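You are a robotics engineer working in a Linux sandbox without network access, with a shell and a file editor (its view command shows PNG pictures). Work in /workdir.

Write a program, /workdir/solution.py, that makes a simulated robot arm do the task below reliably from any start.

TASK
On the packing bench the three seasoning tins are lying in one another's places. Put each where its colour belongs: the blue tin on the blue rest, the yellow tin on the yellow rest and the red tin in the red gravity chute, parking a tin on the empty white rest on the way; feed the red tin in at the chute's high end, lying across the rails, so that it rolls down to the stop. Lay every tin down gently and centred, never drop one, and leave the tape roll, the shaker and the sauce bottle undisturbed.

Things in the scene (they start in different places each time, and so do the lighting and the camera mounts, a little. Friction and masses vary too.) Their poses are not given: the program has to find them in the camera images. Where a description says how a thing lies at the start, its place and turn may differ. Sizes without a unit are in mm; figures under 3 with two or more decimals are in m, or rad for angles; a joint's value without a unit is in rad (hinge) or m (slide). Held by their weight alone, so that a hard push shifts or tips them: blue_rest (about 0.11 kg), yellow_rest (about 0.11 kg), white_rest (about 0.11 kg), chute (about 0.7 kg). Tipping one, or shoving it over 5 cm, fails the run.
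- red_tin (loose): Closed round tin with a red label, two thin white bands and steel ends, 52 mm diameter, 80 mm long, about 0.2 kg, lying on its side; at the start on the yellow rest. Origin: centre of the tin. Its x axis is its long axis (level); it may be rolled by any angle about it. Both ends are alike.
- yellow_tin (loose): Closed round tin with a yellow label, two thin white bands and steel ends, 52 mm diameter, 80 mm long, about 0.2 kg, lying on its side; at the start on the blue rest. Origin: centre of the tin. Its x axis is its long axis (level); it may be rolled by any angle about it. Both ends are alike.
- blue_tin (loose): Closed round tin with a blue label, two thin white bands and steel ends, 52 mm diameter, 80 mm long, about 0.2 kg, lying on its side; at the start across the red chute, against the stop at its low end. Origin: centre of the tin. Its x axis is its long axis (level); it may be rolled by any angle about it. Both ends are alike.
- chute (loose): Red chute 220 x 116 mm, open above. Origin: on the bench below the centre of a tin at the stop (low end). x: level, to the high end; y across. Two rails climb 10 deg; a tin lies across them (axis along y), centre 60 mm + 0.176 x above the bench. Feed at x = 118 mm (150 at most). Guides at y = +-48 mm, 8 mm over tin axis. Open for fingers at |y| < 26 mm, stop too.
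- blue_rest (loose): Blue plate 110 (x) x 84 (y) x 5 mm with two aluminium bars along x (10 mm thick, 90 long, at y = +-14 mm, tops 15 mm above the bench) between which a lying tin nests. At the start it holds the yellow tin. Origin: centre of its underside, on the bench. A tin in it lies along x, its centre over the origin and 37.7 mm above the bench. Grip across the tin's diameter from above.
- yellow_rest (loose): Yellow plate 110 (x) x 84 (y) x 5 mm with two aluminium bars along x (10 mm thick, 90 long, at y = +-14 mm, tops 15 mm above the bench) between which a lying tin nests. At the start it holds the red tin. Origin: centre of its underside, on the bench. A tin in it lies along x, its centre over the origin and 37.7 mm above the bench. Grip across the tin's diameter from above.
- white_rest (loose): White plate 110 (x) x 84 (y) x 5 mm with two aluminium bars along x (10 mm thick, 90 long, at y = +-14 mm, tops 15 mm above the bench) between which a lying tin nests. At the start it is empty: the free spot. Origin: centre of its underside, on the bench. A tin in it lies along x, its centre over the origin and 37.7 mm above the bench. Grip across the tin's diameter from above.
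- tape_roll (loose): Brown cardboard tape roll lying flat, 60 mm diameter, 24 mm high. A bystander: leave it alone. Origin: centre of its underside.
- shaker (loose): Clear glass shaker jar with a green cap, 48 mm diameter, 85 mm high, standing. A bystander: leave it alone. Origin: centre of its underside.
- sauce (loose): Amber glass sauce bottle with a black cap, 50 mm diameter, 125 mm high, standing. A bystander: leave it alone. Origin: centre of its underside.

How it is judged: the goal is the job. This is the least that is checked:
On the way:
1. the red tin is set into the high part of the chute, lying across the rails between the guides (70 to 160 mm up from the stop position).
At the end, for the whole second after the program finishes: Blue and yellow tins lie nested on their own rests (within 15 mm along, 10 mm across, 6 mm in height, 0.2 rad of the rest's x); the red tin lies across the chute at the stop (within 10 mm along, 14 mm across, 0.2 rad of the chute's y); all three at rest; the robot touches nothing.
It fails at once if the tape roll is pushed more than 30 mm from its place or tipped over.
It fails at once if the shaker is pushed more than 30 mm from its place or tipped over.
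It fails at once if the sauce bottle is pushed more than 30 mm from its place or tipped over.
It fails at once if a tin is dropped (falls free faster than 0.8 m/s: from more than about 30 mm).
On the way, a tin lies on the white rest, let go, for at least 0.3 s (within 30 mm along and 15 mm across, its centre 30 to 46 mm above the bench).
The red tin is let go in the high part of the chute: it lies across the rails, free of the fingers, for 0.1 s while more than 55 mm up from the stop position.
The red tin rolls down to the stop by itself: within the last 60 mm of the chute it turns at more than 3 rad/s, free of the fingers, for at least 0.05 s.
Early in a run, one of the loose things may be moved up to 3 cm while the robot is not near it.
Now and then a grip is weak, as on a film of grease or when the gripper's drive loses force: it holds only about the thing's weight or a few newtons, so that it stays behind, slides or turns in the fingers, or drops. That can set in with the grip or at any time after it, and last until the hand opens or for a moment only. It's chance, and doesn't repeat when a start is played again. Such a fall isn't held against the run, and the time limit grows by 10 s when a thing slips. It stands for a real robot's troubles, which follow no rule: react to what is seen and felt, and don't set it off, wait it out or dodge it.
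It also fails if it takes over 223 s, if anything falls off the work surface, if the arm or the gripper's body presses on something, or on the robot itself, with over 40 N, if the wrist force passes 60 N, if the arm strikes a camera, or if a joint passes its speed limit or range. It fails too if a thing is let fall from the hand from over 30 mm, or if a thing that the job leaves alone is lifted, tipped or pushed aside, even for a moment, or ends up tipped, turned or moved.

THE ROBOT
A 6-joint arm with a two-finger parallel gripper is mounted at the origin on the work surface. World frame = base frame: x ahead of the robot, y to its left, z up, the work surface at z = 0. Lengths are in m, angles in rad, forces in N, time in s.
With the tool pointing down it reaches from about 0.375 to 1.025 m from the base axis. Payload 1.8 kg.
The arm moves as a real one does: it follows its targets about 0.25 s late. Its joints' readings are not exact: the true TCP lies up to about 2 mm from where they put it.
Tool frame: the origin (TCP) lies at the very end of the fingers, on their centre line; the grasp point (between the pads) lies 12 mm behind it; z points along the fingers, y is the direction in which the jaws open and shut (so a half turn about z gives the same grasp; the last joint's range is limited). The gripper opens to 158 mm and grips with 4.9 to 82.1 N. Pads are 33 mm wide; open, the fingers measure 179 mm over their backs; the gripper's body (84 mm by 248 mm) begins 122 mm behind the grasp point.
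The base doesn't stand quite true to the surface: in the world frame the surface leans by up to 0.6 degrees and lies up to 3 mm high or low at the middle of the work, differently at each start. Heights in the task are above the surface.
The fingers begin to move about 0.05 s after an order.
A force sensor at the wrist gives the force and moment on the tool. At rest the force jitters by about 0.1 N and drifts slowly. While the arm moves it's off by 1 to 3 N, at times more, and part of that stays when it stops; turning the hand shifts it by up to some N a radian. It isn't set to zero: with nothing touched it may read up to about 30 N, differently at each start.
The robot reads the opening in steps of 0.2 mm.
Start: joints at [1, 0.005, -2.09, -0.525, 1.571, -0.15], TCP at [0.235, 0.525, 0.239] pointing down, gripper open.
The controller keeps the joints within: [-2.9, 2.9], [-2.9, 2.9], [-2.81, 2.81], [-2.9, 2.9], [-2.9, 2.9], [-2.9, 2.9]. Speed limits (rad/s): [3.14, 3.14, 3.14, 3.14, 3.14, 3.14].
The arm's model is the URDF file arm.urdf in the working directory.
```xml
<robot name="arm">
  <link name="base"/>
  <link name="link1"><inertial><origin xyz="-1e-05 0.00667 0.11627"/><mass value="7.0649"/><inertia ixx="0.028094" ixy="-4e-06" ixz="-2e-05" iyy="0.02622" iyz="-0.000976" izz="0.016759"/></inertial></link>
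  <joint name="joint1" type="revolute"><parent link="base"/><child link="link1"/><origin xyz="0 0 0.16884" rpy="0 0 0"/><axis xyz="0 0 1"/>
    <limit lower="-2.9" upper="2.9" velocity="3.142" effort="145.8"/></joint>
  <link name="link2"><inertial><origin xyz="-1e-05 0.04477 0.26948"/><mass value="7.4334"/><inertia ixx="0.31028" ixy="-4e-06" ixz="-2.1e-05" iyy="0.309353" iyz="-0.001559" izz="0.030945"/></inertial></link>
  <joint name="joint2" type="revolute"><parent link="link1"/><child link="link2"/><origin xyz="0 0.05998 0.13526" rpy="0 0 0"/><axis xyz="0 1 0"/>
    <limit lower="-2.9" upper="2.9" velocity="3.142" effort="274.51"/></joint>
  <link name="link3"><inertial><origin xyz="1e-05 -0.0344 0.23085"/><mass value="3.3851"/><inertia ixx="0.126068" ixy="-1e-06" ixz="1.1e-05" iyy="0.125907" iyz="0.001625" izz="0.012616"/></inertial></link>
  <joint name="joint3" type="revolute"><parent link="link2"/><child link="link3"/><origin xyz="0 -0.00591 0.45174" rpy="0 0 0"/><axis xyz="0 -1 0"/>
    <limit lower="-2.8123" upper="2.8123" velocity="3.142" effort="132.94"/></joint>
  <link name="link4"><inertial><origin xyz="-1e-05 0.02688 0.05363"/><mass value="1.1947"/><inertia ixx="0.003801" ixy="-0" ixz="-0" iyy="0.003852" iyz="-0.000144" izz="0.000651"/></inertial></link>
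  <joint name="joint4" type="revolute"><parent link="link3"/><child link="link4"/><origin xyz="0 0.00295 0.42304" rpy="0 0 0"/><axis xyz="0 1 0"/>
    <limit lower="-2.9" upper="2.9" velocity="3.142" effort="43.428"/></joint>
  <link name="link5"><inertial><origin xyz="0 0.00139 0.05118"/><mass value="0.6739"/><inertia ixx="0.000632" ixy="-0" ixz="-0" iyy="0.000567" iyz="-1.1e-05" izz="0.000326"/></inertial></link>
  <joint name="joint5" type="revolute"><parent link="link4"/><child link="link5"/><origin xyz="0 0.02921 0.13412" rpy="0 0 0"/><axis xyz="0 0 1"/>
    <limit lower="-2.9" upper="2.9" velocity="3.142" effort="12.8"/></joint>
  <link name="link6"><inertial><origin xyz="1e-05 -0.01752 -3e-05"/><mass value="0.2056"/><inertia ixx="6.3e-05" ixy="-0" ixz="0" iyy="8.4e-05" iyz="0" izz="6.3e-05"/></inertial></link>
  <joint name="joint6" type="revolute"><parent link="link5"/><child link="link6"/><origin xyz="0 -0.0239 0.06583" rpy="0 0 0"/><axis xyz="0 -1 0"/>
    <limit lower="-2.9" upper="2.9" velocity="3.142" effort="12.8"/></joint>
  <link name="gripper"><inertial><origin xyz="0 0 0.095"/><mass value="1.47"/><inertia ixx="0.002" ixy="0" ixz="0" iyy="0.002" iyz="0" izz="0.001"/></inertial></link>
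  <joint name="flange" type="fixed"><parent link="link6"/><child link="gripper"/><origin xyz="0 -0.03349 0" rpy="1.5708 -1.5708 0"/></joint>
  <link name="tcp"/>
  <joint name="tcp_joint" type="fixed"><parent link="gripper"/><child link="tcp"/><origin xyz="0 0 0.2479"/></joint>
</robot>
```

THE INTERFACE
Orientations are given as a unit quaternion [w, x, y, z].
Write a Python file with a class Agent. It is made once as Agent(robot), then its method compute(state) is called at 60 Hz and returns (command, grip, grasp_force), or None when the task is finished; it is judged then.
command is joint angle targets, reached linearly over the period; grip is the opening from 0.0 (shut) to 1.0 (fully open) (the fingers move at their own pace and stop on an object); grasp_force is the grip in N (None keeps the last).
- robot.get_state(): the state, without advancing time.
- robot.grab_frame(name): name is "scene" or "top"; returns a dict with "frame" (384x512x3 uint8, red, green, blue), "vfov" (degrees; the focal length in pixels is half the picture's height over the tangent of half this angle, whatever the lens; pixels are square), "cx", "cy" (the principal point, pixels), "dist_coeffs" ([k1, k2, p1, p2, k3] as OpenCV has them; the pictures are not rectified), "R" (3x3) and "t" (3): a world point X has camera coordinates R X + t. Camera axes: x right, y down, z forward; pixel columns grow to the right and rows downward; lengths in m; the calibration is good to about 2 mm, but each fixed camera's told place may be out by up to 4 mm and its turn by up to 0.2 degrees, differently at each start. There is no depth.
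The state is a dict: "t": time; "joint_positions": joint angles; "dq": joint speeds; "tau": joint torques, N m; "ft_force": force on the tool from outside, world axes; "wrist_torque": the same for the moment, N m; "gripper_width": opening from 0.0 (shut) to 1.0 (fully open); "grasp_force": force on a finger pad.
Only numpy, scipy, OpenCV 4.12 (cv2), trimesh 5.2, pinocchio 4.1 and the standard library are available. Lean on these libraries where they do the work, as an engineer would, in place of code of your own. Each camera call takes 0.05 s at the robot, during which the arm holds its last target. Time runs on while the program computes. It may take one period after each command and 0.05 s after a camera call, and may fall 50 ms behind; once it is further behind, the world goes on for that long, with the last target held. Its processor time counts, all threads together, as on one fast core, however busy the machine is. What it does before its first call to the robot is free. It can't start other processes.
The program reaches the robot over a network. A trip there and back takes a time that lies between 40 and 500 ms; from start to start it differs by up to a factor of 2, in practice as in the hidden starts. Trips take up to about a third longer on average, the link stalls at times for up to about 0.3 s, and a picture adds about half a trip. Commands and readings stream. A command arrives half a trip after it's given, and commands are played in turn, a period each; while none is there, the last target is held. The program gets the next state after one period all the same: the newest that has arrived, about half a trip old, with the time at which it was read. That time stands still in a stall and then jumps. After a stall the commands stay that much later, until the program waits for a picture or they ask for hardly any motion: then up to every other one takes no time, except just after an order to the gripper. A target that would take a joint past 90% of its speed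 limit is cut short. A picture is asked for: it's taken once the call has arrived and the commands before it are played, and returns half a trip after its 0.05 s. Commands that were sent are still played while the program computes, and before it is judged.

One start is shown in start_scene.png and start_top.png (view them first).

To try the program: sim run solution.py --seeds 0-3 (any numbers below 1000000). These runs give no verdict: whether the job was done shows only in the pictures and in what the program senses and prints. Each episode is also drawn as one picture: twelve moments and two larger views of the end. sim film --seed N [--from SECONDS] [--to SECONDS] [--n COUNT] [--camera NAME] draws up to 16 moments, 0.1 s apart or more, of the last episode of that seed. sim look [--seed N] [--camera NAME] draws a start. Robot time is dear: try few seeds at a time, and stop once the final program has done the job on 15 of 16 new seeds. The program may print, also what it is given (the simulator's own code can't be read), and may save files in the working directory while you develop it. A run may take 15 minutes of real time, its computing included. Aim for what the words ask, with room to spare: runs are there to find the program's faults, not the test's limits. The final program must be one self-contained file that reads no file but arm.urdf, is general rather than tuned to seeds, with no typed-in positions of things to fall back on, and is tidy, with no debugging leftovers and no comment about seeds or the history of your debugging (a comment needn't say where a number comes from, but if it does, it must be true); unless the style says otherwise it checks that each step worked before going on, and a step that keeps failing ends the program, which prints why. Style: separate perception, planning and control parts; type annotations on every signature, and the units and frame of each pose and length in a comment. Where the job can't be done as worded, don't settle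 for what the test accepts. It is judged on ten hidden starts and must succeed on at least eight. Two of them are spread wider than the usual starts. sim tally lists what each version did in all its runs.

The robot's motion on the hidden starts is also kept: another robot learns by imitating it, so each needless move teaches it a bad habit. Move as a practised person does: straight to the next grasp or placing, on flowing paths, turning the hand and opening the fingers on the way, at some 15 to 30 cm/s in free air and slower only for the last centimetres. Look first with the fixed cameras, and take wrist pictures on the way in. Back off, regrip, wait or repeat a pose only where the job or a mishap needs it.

View /workdir/start_scene.png

View /workdir/start_top.png

```bash
cd /workdir; ls -la; cat arm.urdf | head -80; sim --help; sim run --help; sim look --help; sim film --help; nproc; python -V
```

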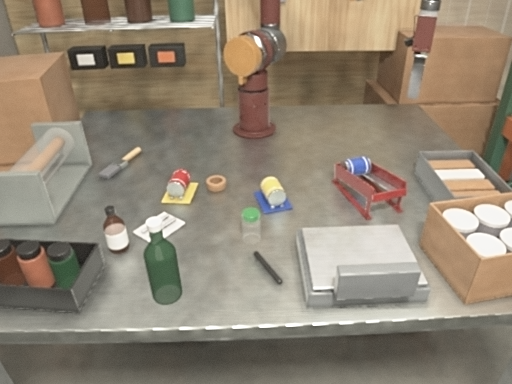

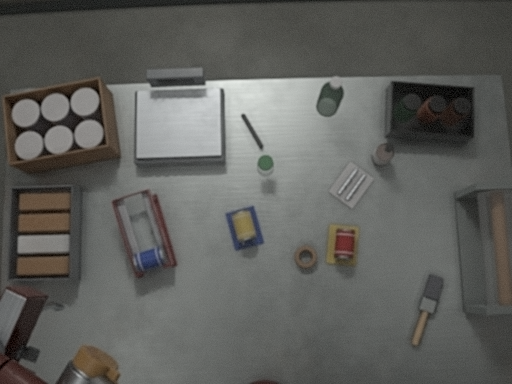

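```text
total 540
drwxr-xr-x  3 agent agent   4096 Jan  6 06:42 .
drwxr-xr-x 23 root  root    4096 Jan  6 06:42 ..
-rw-r--r--  1 agent agent   3046 Jan  1  1970 arm.urdf
drwxr-xr-x  2 agent agent   4096 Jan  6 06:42 pics
-rw-r--r--  1 agent agent 263896 Jan  1  1970 start_scene.png
-rw-r--r--  1 agent agent 267079 Jan  1  1970 start_top.png
<robot name="arm">
  <link name="base"/>
  <link name="link1"><inertial><origin xyz="-1e-05 0.00667 0.11627"/><mass value="7.0649"/><inertia ixx="0.028094" ixy="-4e-06" ixz="-2e-05" iyy="0.02622" iyz="-0.000976" izz="0.016759"/></inertial></link>
  <joint name="joint1" type="revolute"><parent link="base"/><child link="link1"/><origin xyz="0 0 0.16884" rpy="0 0 0"/><axis xyz="0 0 1"/>
    <limit lower="-2.9" upper="2.9" velocity="3.142" effort="145.8"/></joint>
  <link name="link2"><inertial><origin xyz="-1e-05 0.04477 0.26948"/><mass value="7.4334"/><inertia ixx="0.31028" ixy="-4e-06" ixz="-2.1e-05" iyy="0.309353" iyz="-0.001559" izz="0.030945"/></inertial></link>
  <joint name="joint2" type="revolute"><parent link="link1"/><child link="link2"/><origin xyz="0 0.05998 0.13526" rpy="0 0 0"/><axis xyz="0 1 0"/>
    <limit lower="-2.9" upper="2.9" velocity="3.142" effort="274.51"/></joint>
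  <link name="link3"><inertial><origin xyz="1e-05 -0.0344 0.23085"/><mass value="3.3851"/><inertia ixx="0.126068" ixy="-1e-06" ixz="1.1e-05" iyy="0.125907" iyz="0.001625" izz="0.012616"/></inertial></link>
  <joint name="joint3" type="revolute"><parent link="link2"/><child link="link3"/><origin xyz="0 -0.00591 0.45174" rpy="0 0 0"/><axis xyz="0 -1 0"/>
    <limit lower="-2.8123" upper="2.8123" velocity="3.142" effort="132.94"/></joint>
  <link name="link4"><inertial><origin xyz="-1e-05 0.02688 0.05363"/><mass value="1.1947"/><inertia ixx="0.003801" ixy="-0" ixz="-0" iyy="0.003852" iyz="-0.000144" izz="0.000651"/></inertial></link>
  <joint name="joint4" type="revolute"><parent link="link3"/><child link="link4"/><origin xyz="0 0.00295 0.42304" rpy="0 0 0"/><axis xyz="0 1 0"/>
    <limit lower="-2.9" upper="2.9" velocity="3.142" effort="43.428"/></joint>
  <link name="link5"><inertial><origin xyz="0 0.00139 0.05118"/><mass value="0.6739"/><inertia ixx="0.000632" ixy="-0" ixz="-0" iyy="0.000567" iyz="-1.1e-05" izz="0.000326"/></inertial></link>
  <joint name="joint5" type="revolute"><parent link="link4"/><child link="link5"/><origin xyz="0 0.02921 0.13412" rpy="0 0 0"/><axis xyz="0 0 1"/>
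    <limit lower="-2.9" upper="2.9" velocity="3.142" effort="12.8"/></joint>
  <link name="link6"><inertial><origin xyz="1e-05 -0.01752 -3e-05"/><mass value="0.2056"/><inertia ixx="6.3e-05" ixy="-0" ixz="0" iyy="8.4e-05" iyz="0" izz="6.3e-05"/></inertial></link>
  <joint name="joint6" type="revolute"><parent link="link5"/><child link="link6"/><origin xyz="0 -0.0239 0.06583" rpy="0 0 0"/><axis xyz="0 -1 0"/>
    <limit lower="-2.9" upper="2.9" velocity="3.142" effort="12.8"/></joint>
  <link name="gripper"><inertial><origin xyz="0 0 0.095"/><mass value="1.47"/><inertia ixx="0.002" ixy="0" ixz="0" iyy="0.002" iyz="0" izz="0.001"/></inertial></link>
  <joint name="flange" type="fixed"><parent link="link6"/><child link="gripper"/><origin xyz="0 -0.03349 0" rpy="1.5708 -1.5708 0"/></joint>
  <link name="tcp"/>
  <joint name="tcp_joint" type="fixed"><parent link="gripper"/><child link="tcp"/><origin xyz="0 0 0.2479"/></joint>
</robot>usage: sim [-h] {run,look,film,tally} ...

positional arguments:
  {run,look,film,tally}

options:
  -h, --help            show this help message and exit
usage: sim run [-h] [--seeds SEEDS] [--film] program

positional arguments:
  program

options:
  -h, --help     show this help message and exit
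  --seeds SEEDS
  --film
usage: sim look [-h] [--seed SEED] [--camera CAMERA]

options:
  -h, --help       show this help message and exit
  --seed SEED
  --camera CAMERA
usage: sim film [-h] [--seed SEED] [--from START] [--to STOP] [--n N]
                [--camera CAMERA]

options:
  -h, --help       show this help message and exit
  --seed SEED
  --from START
  --to STOP
  --n N
  --camera CAMERA
4
Python 3.13.15
```

```bash
cd /workdir; ls pics; for s in 0 1 2; do sim look --seed $s; done; sim look --seed 1 --camera top; ls -la pics; sim tally
```

```text
picture: /workdir/pics/look_1.png
picture: /workdir/pics/look_2.png
picture: /workdir/pics/look_3.png
picture: /workdir/pics/look_4.png
total 1040
drwxr-xr-x 2 agent agent   4096 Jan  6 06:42 .
drwxr-xr-x 3 agent agent   4096 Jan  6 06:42 ..
-rw-r--r-- 1 agent agent 259487 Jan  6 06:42 look_1.png
-rw-r--r-- 1 agent agent 262492 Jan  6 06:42 look_2.png
-rw-r--r-- 1 agent agent 263336 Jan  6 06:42 look_3.png
-rw-r--r-- 1 agent agent 260925 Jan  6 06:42 look_4.png
no runs yet
```

```bash
cd /workdir; mkdir -p data; cat > cap.py <<'E'
import pickle, time, os, numpy as np
class Agent:
    def __init__(s, robot):
        s.r=robot; s.n=0
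    def compute(s, st):
        out=[]
        print(st)
        for n in ['top','scene','top','scene']:
            out.append((n,s.r.grab_frame(n))); print(s.r.get_state()['t'])
        k=len(os.listdir('data'))
        pickle.dump((st,out),open(f'data/c{k:02d}.pkl','wb'))
        print(k,[{a:b for a,b in f.items() if a!='frame'} for n,f in out[:2]])
        return None
E
sim run cap.py --seeds 0-1; ls data
```

```text
seed 0: ran (4.08 s)
  peaks (forces smoothed over 0.04 s; joint_speed as a share of its limit): {'wrist_N': 0.11, 'joint_speed': 0.0}
  printed:
    {'t': 0.0, 'joint_positions': array([ 0.99951575,  0.00551227, -2.09048294, -0.51834047,  1.57089287,
           -0.15052925]), 'dq': array([-0.00233884, -0.00061078,  0.00041262, -0.00120967, -0.00537825,
            0.00011217]), 'tau': array([-1.20696971e-04, -3.83432245e+01,  3.09273082e+01, -5.53256606e+00,
           -2.30595451e-02,  1.42077471e-02]), 'ft_force': array([  8.19650251,  15.73702884, -26.35846038]), 'wrist_torque': array([ 0.38126463, -0.47631975, -0.16486495]), 'grasp_force': 0.0, 'gripper_width': 0.9993222700785407}
    0.4917
    1.1833
    1.8417
    2.5833
    1 [{'vfov': 40.19478876724776, 'cx': 256.49825397281523, 'cy': 200.28134294992535, 'dist_coeffs': array([-0.0892382,  0.       ,  0.       ,  0.       ,  0.       ]), 'R': array([[-0.00588809, -0.99997341, -0.00430246],
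           [-0.98638599,  0.00651508, -0.16431746],
           [ 0.16434113,  0.00327637, -0.98639812]]), 't': array([-0.01039643,  0.56606461,  1.37512581])}, {'vfov': 50.100620753794814, 'cx': 261.06549272265784, 'cy': 185.45479276851432, 'dist_coeffs': array([-0.06724075,  0.        ,  0.        ,  0.        ,  0.        ]), 'R': array([[ 0.00590859,  0.99992355,  0.01086168],
           [ 0.54913489,  0.00583309, -0.83571338],
           [-0.83571285,  0.01090241, -0.54905845]]), 't': array([-0.00541819, -0.25136653,  1.62220888])}]
seed 1: ran (4.16 s)
  peaks (forces smoothed over 0.04 s; joint_speed as a share of its limit): {'wrist_N': 0.13, 'joint_speed': 0.0}
  printed:
    {'t': 0.0, 'joint_positions': array([ 0.99961272,  0.00552489, -2.09050093, -0.51829513,  1.57094418,
           -0.15049347]), 'dq': array([-3.21267030e-03,  7.12280170e-05,  5.73047942e-04, -2.43244671e-04,
           -2.88153287e-03,  8.04448369e-04]), 'tau': array([-1.91512281e-01, -3.80220594e+01,  3.10771660e+01, -5.53794591e+00,
            8.95508851e-03,  3.31247653e-02]), 'ft_force': array([  2.33890448, -15.01443931,  -6.79720574]), 'wrist_torque': array([-0.15510218,  0.06794081, -0.18980013]), 'grasp_force': 0.0, 'gripper_width': 0.9993222700785407}
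    0.4667
    1.2167
    1.925
    2.6583
    0 [{'vfov': 40.19478876724776, 'cx': 256.49825397281523, 'cy': 200.28134294992535, 'dist_coeffs': array([-0.0892382,  0.       ,  0.       ,  0.       ,  0.       ]), 'R': array([[-1.99981387e-02, -9.99795616e-01, -2.96651239e-03],
           [-9.86434210e-01,  2.02142474e-02, -1.62907744e-01],
           [ 1.62934414e-01, -3.31582354e-04, -9.86636846e-01]]), 't': array([0.01104919, 0.56440411, 1.39789228])}, {'vfov': 50.100620753794814, 'cx': 261.06549272265784, 'cy': 185.45479276851432, 'dist_coeffs': array([-0.06724075,  0.        ,  0.        ,  0.        ,  0.        ]), 'R': array([[ 0.03738125,  0.99927801,  0.00678962],
           [ 0.52090043, -0.0136868 , -0.85350771],
           [-0.85279856,  0.0354419 , -0.52103597]]), 't': array([-0.03176567, -0.24121558,  1.61118201])}]
2 run
c00.pkl
c01.pkl
```

```bash
cd /workdir; cat > cap.py <<'E'
import pickle, time, os, numpy as np
class Agent:
    def __init__(s, robot):
        s.r=robot; s.n=0
    def compute(s, st):
        out=[]
        for n in ['top','scene']:
            out.append((n,s.r.grab_frame(n)))
        pickle.dump((st,out),open(f'data/d{time.time_ns()%10**13}.pkl','wb'))
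        print(s.r.get_state()['t'])
        return None
E
sim run cap.py --seeds 2-15 | grep -v peaks | tr '\n' ' '; cat > view.py <<'E'
import pickle,glob,cv2,numpy as np
fs=sorted(glob.glob('data/*.pkl'))
for cam,i in (('top',0),('scene',1)):
    ims=[pickle.load(open(f,'rb'))[1][i][1]['frame'] for f in fs]
    g=np.vstack([np.hstack(ims[r*4:r*4+4]) for r in range(4)])
    cv2.imwrite(f'pics/all_{cam}.png',g[...,::-1])
E
python view.py
```

View /workdir/pics/all_top.png

View /workdir/pics/all_scene.png

```text
seed 2: ran (2.28 s)   printed:     0.8167 seed 3: ran (2.09 s)   printed:     0.6833 seed 4: ran (2.35 s)   printed:     0.8333 seed 5: ran (2.63 s)   printed:     1.15 seed 6: ran (2.07 s)   printed:     0.6667 seed 7: ran (2.76 s)   printed:     1.25 seed 8: ran (2.62 s)   printed:     1.1583 seed 9: ran (2.13 s)   printed:     0.725 seed 10: ran (2.48 s)   printed:     0.9083 seed 11: ran (2.35 s)   printed:     0.8917 seed 12: ran (2.41 s)   printed:     0.8917 seed 13: ran (2.12 s)   printed:     0.7 seed 14: ran (2.27 s)   printed:     0.775 seed 15: ran (2.24 s)   printed:     0.7833 14 run
```

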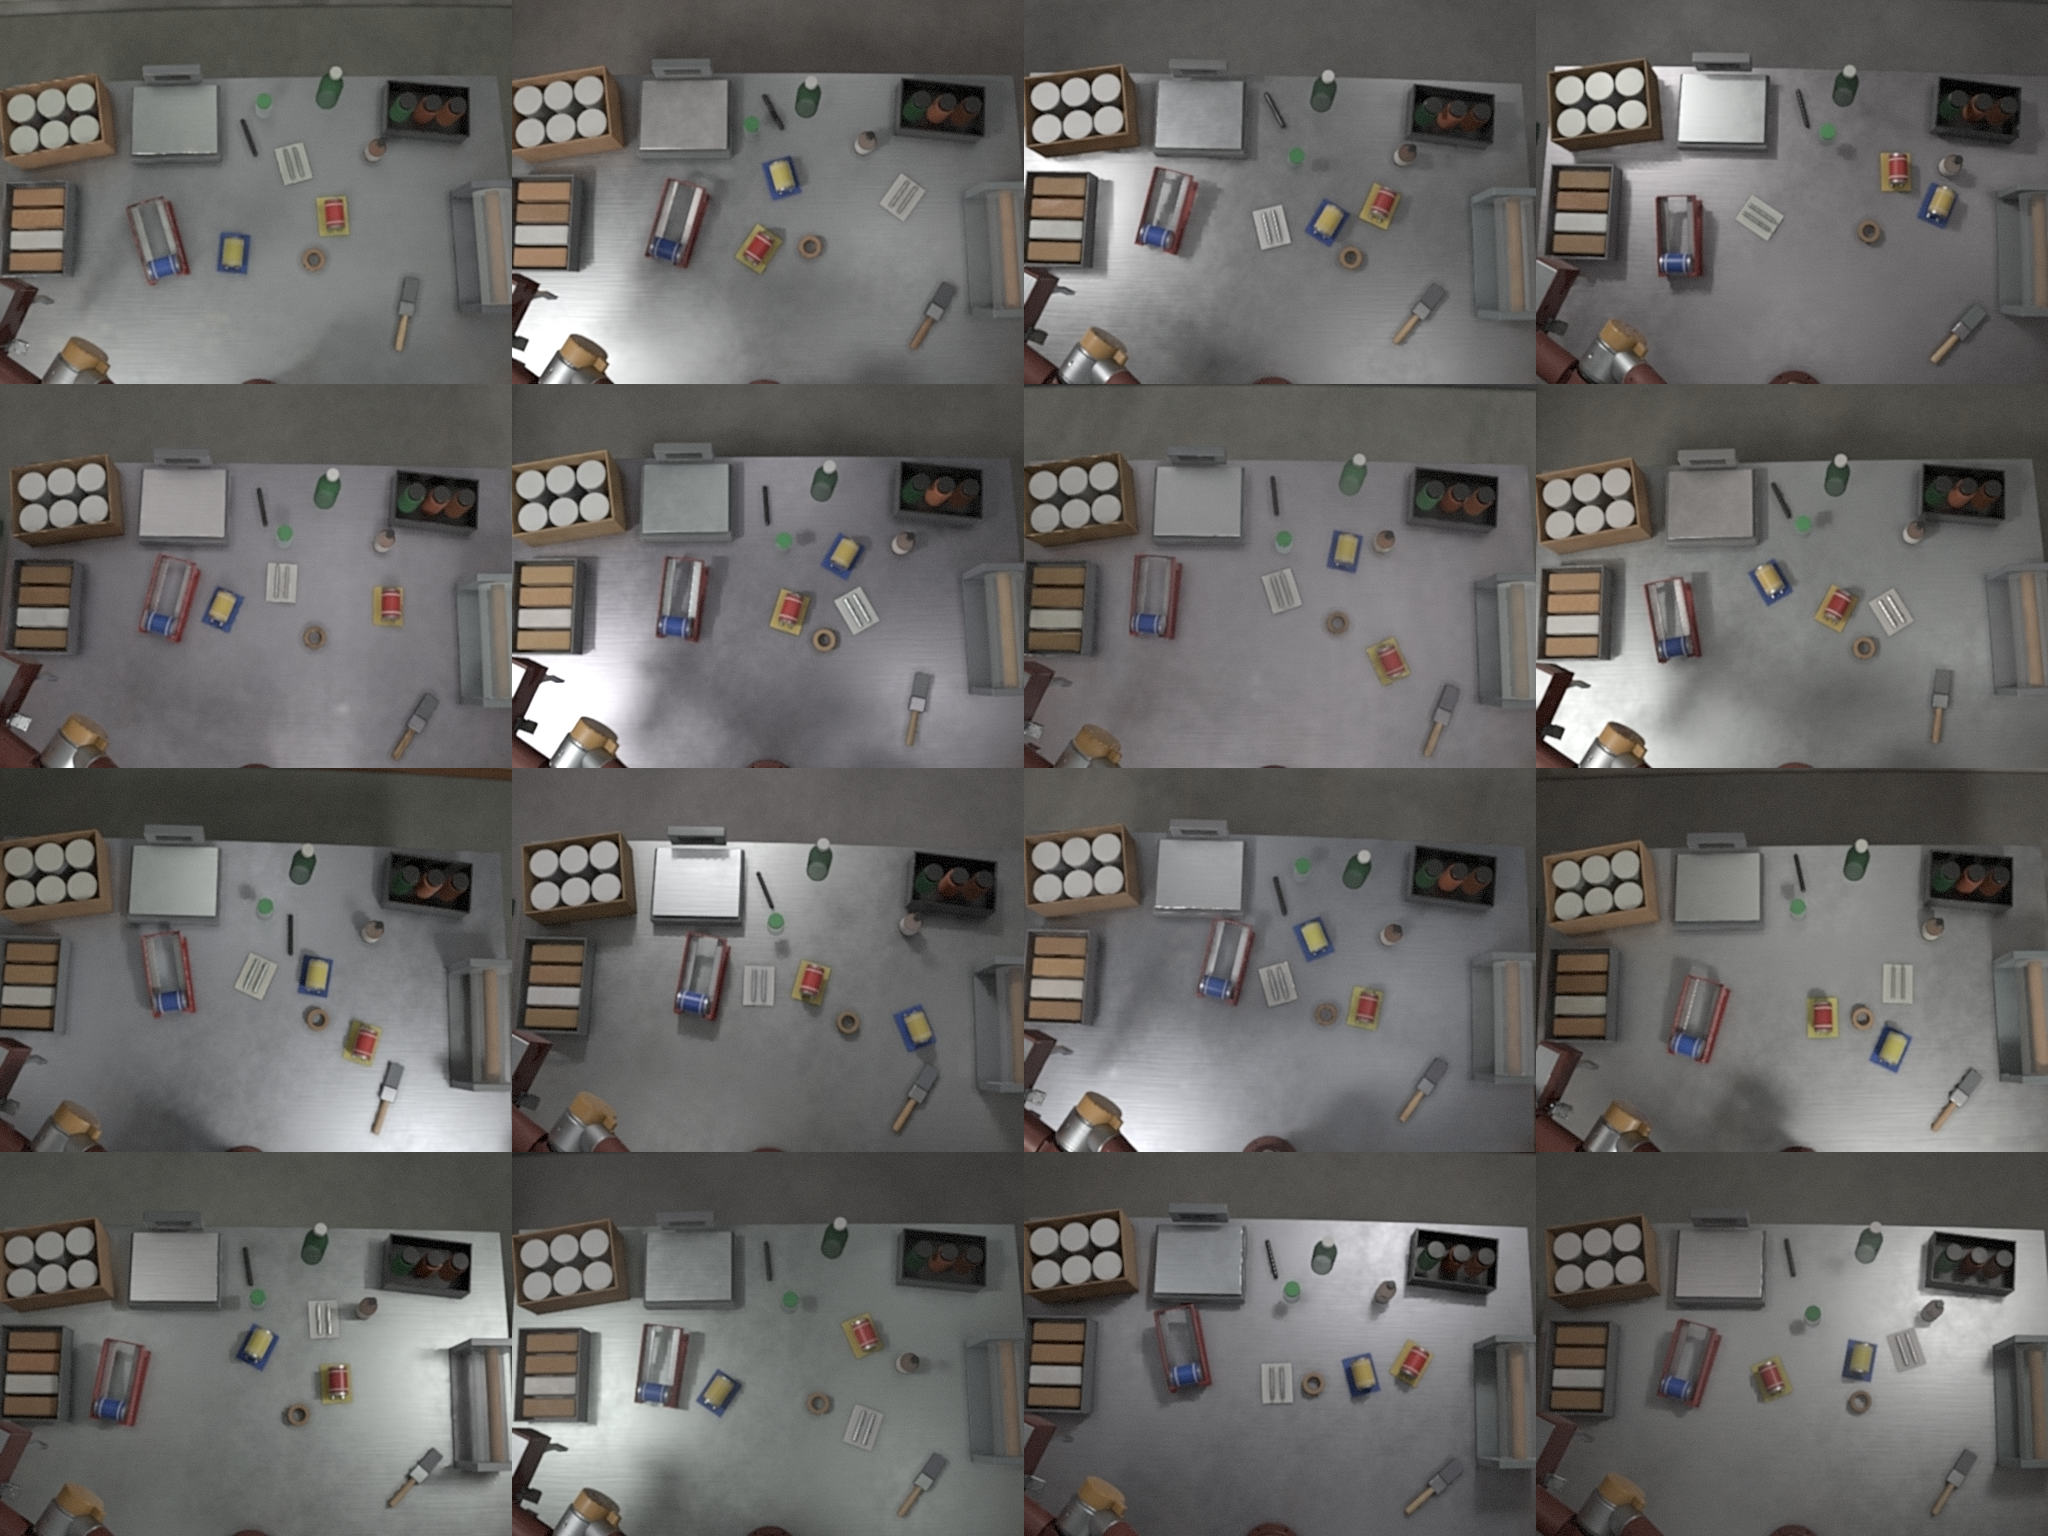

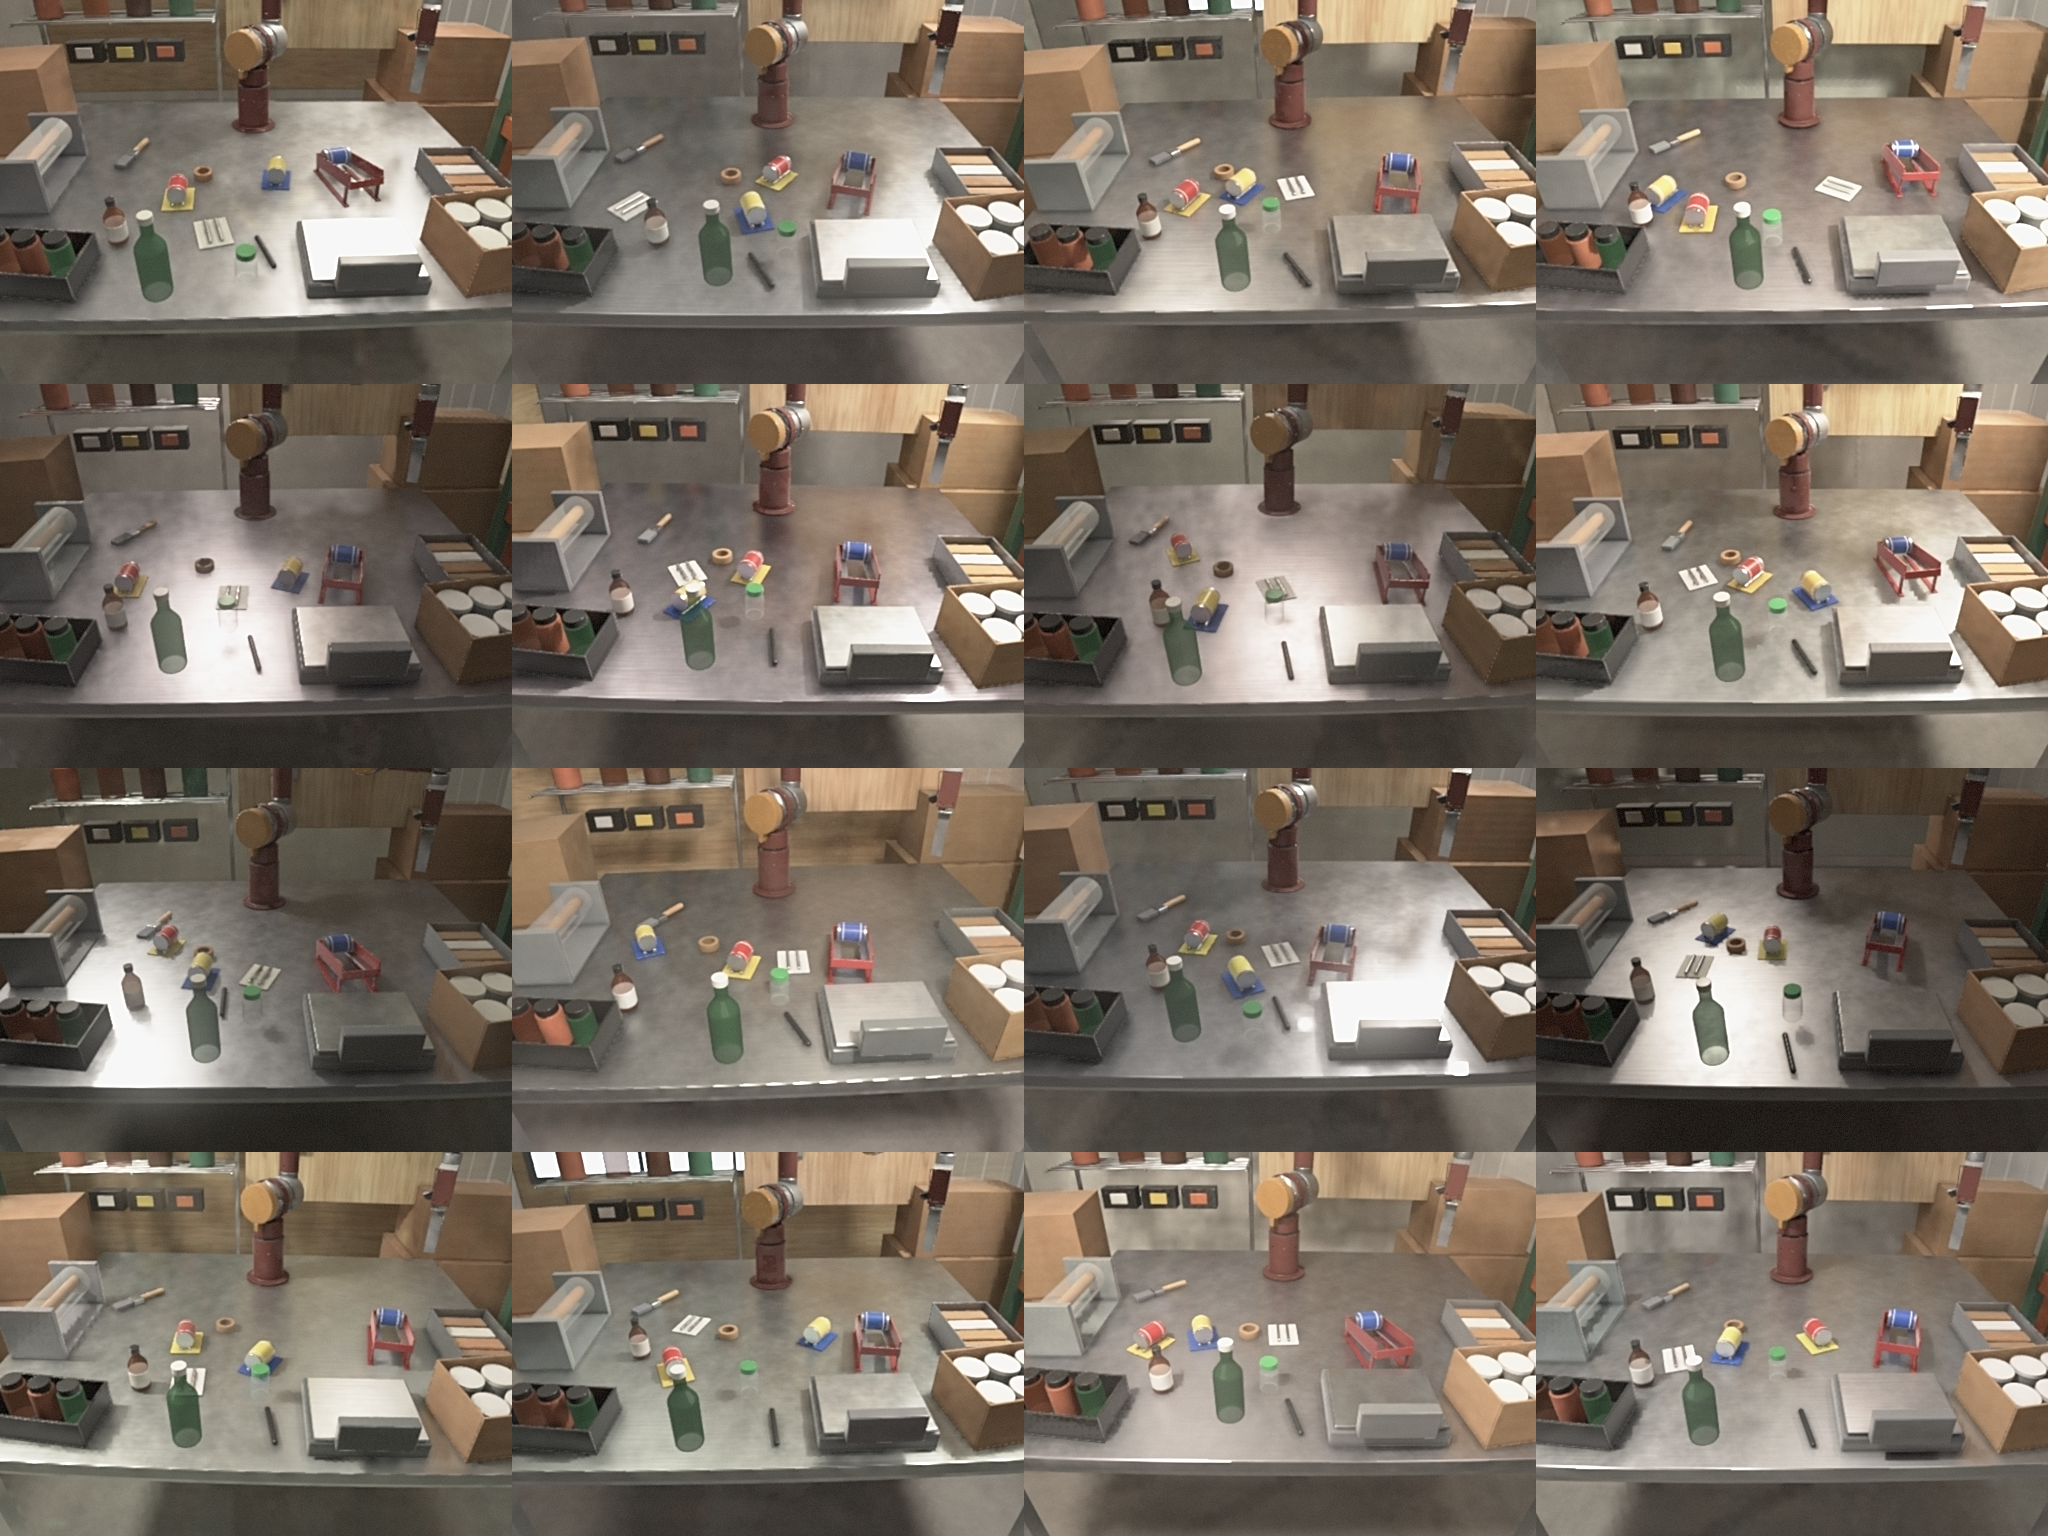

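```bash
cd /workdir; cat > view.py <<'E'
import pickle,glob,cv2,numpy as np
fs=sorted(glob.glob('data/*.pkl'))
D=[pickle.load(open(f,'rb'))[1] for f in fs]
def z(im,x,y,w,h,s): return cv2.resize(im[y:y+h,x:x+w],None,fx=s,fy=s,interpolation=cv2.INTER_CUBIC)
cv2.imwrite('pics/z1.png',np.vstack([z(D[i][0][1]['frame'],100,130,320,170,5) for i in (0,7)])[...,::-1])
cv2.imwrite('pics/z2.png',np.vstack([z(D[i][1][1]['frame'],100,130,320,120,5) for i in (0,7,14)])[...,::-1])
E
python view.py
```

View /workdir/pics/z1.png

View /workdir/pics/z2.png

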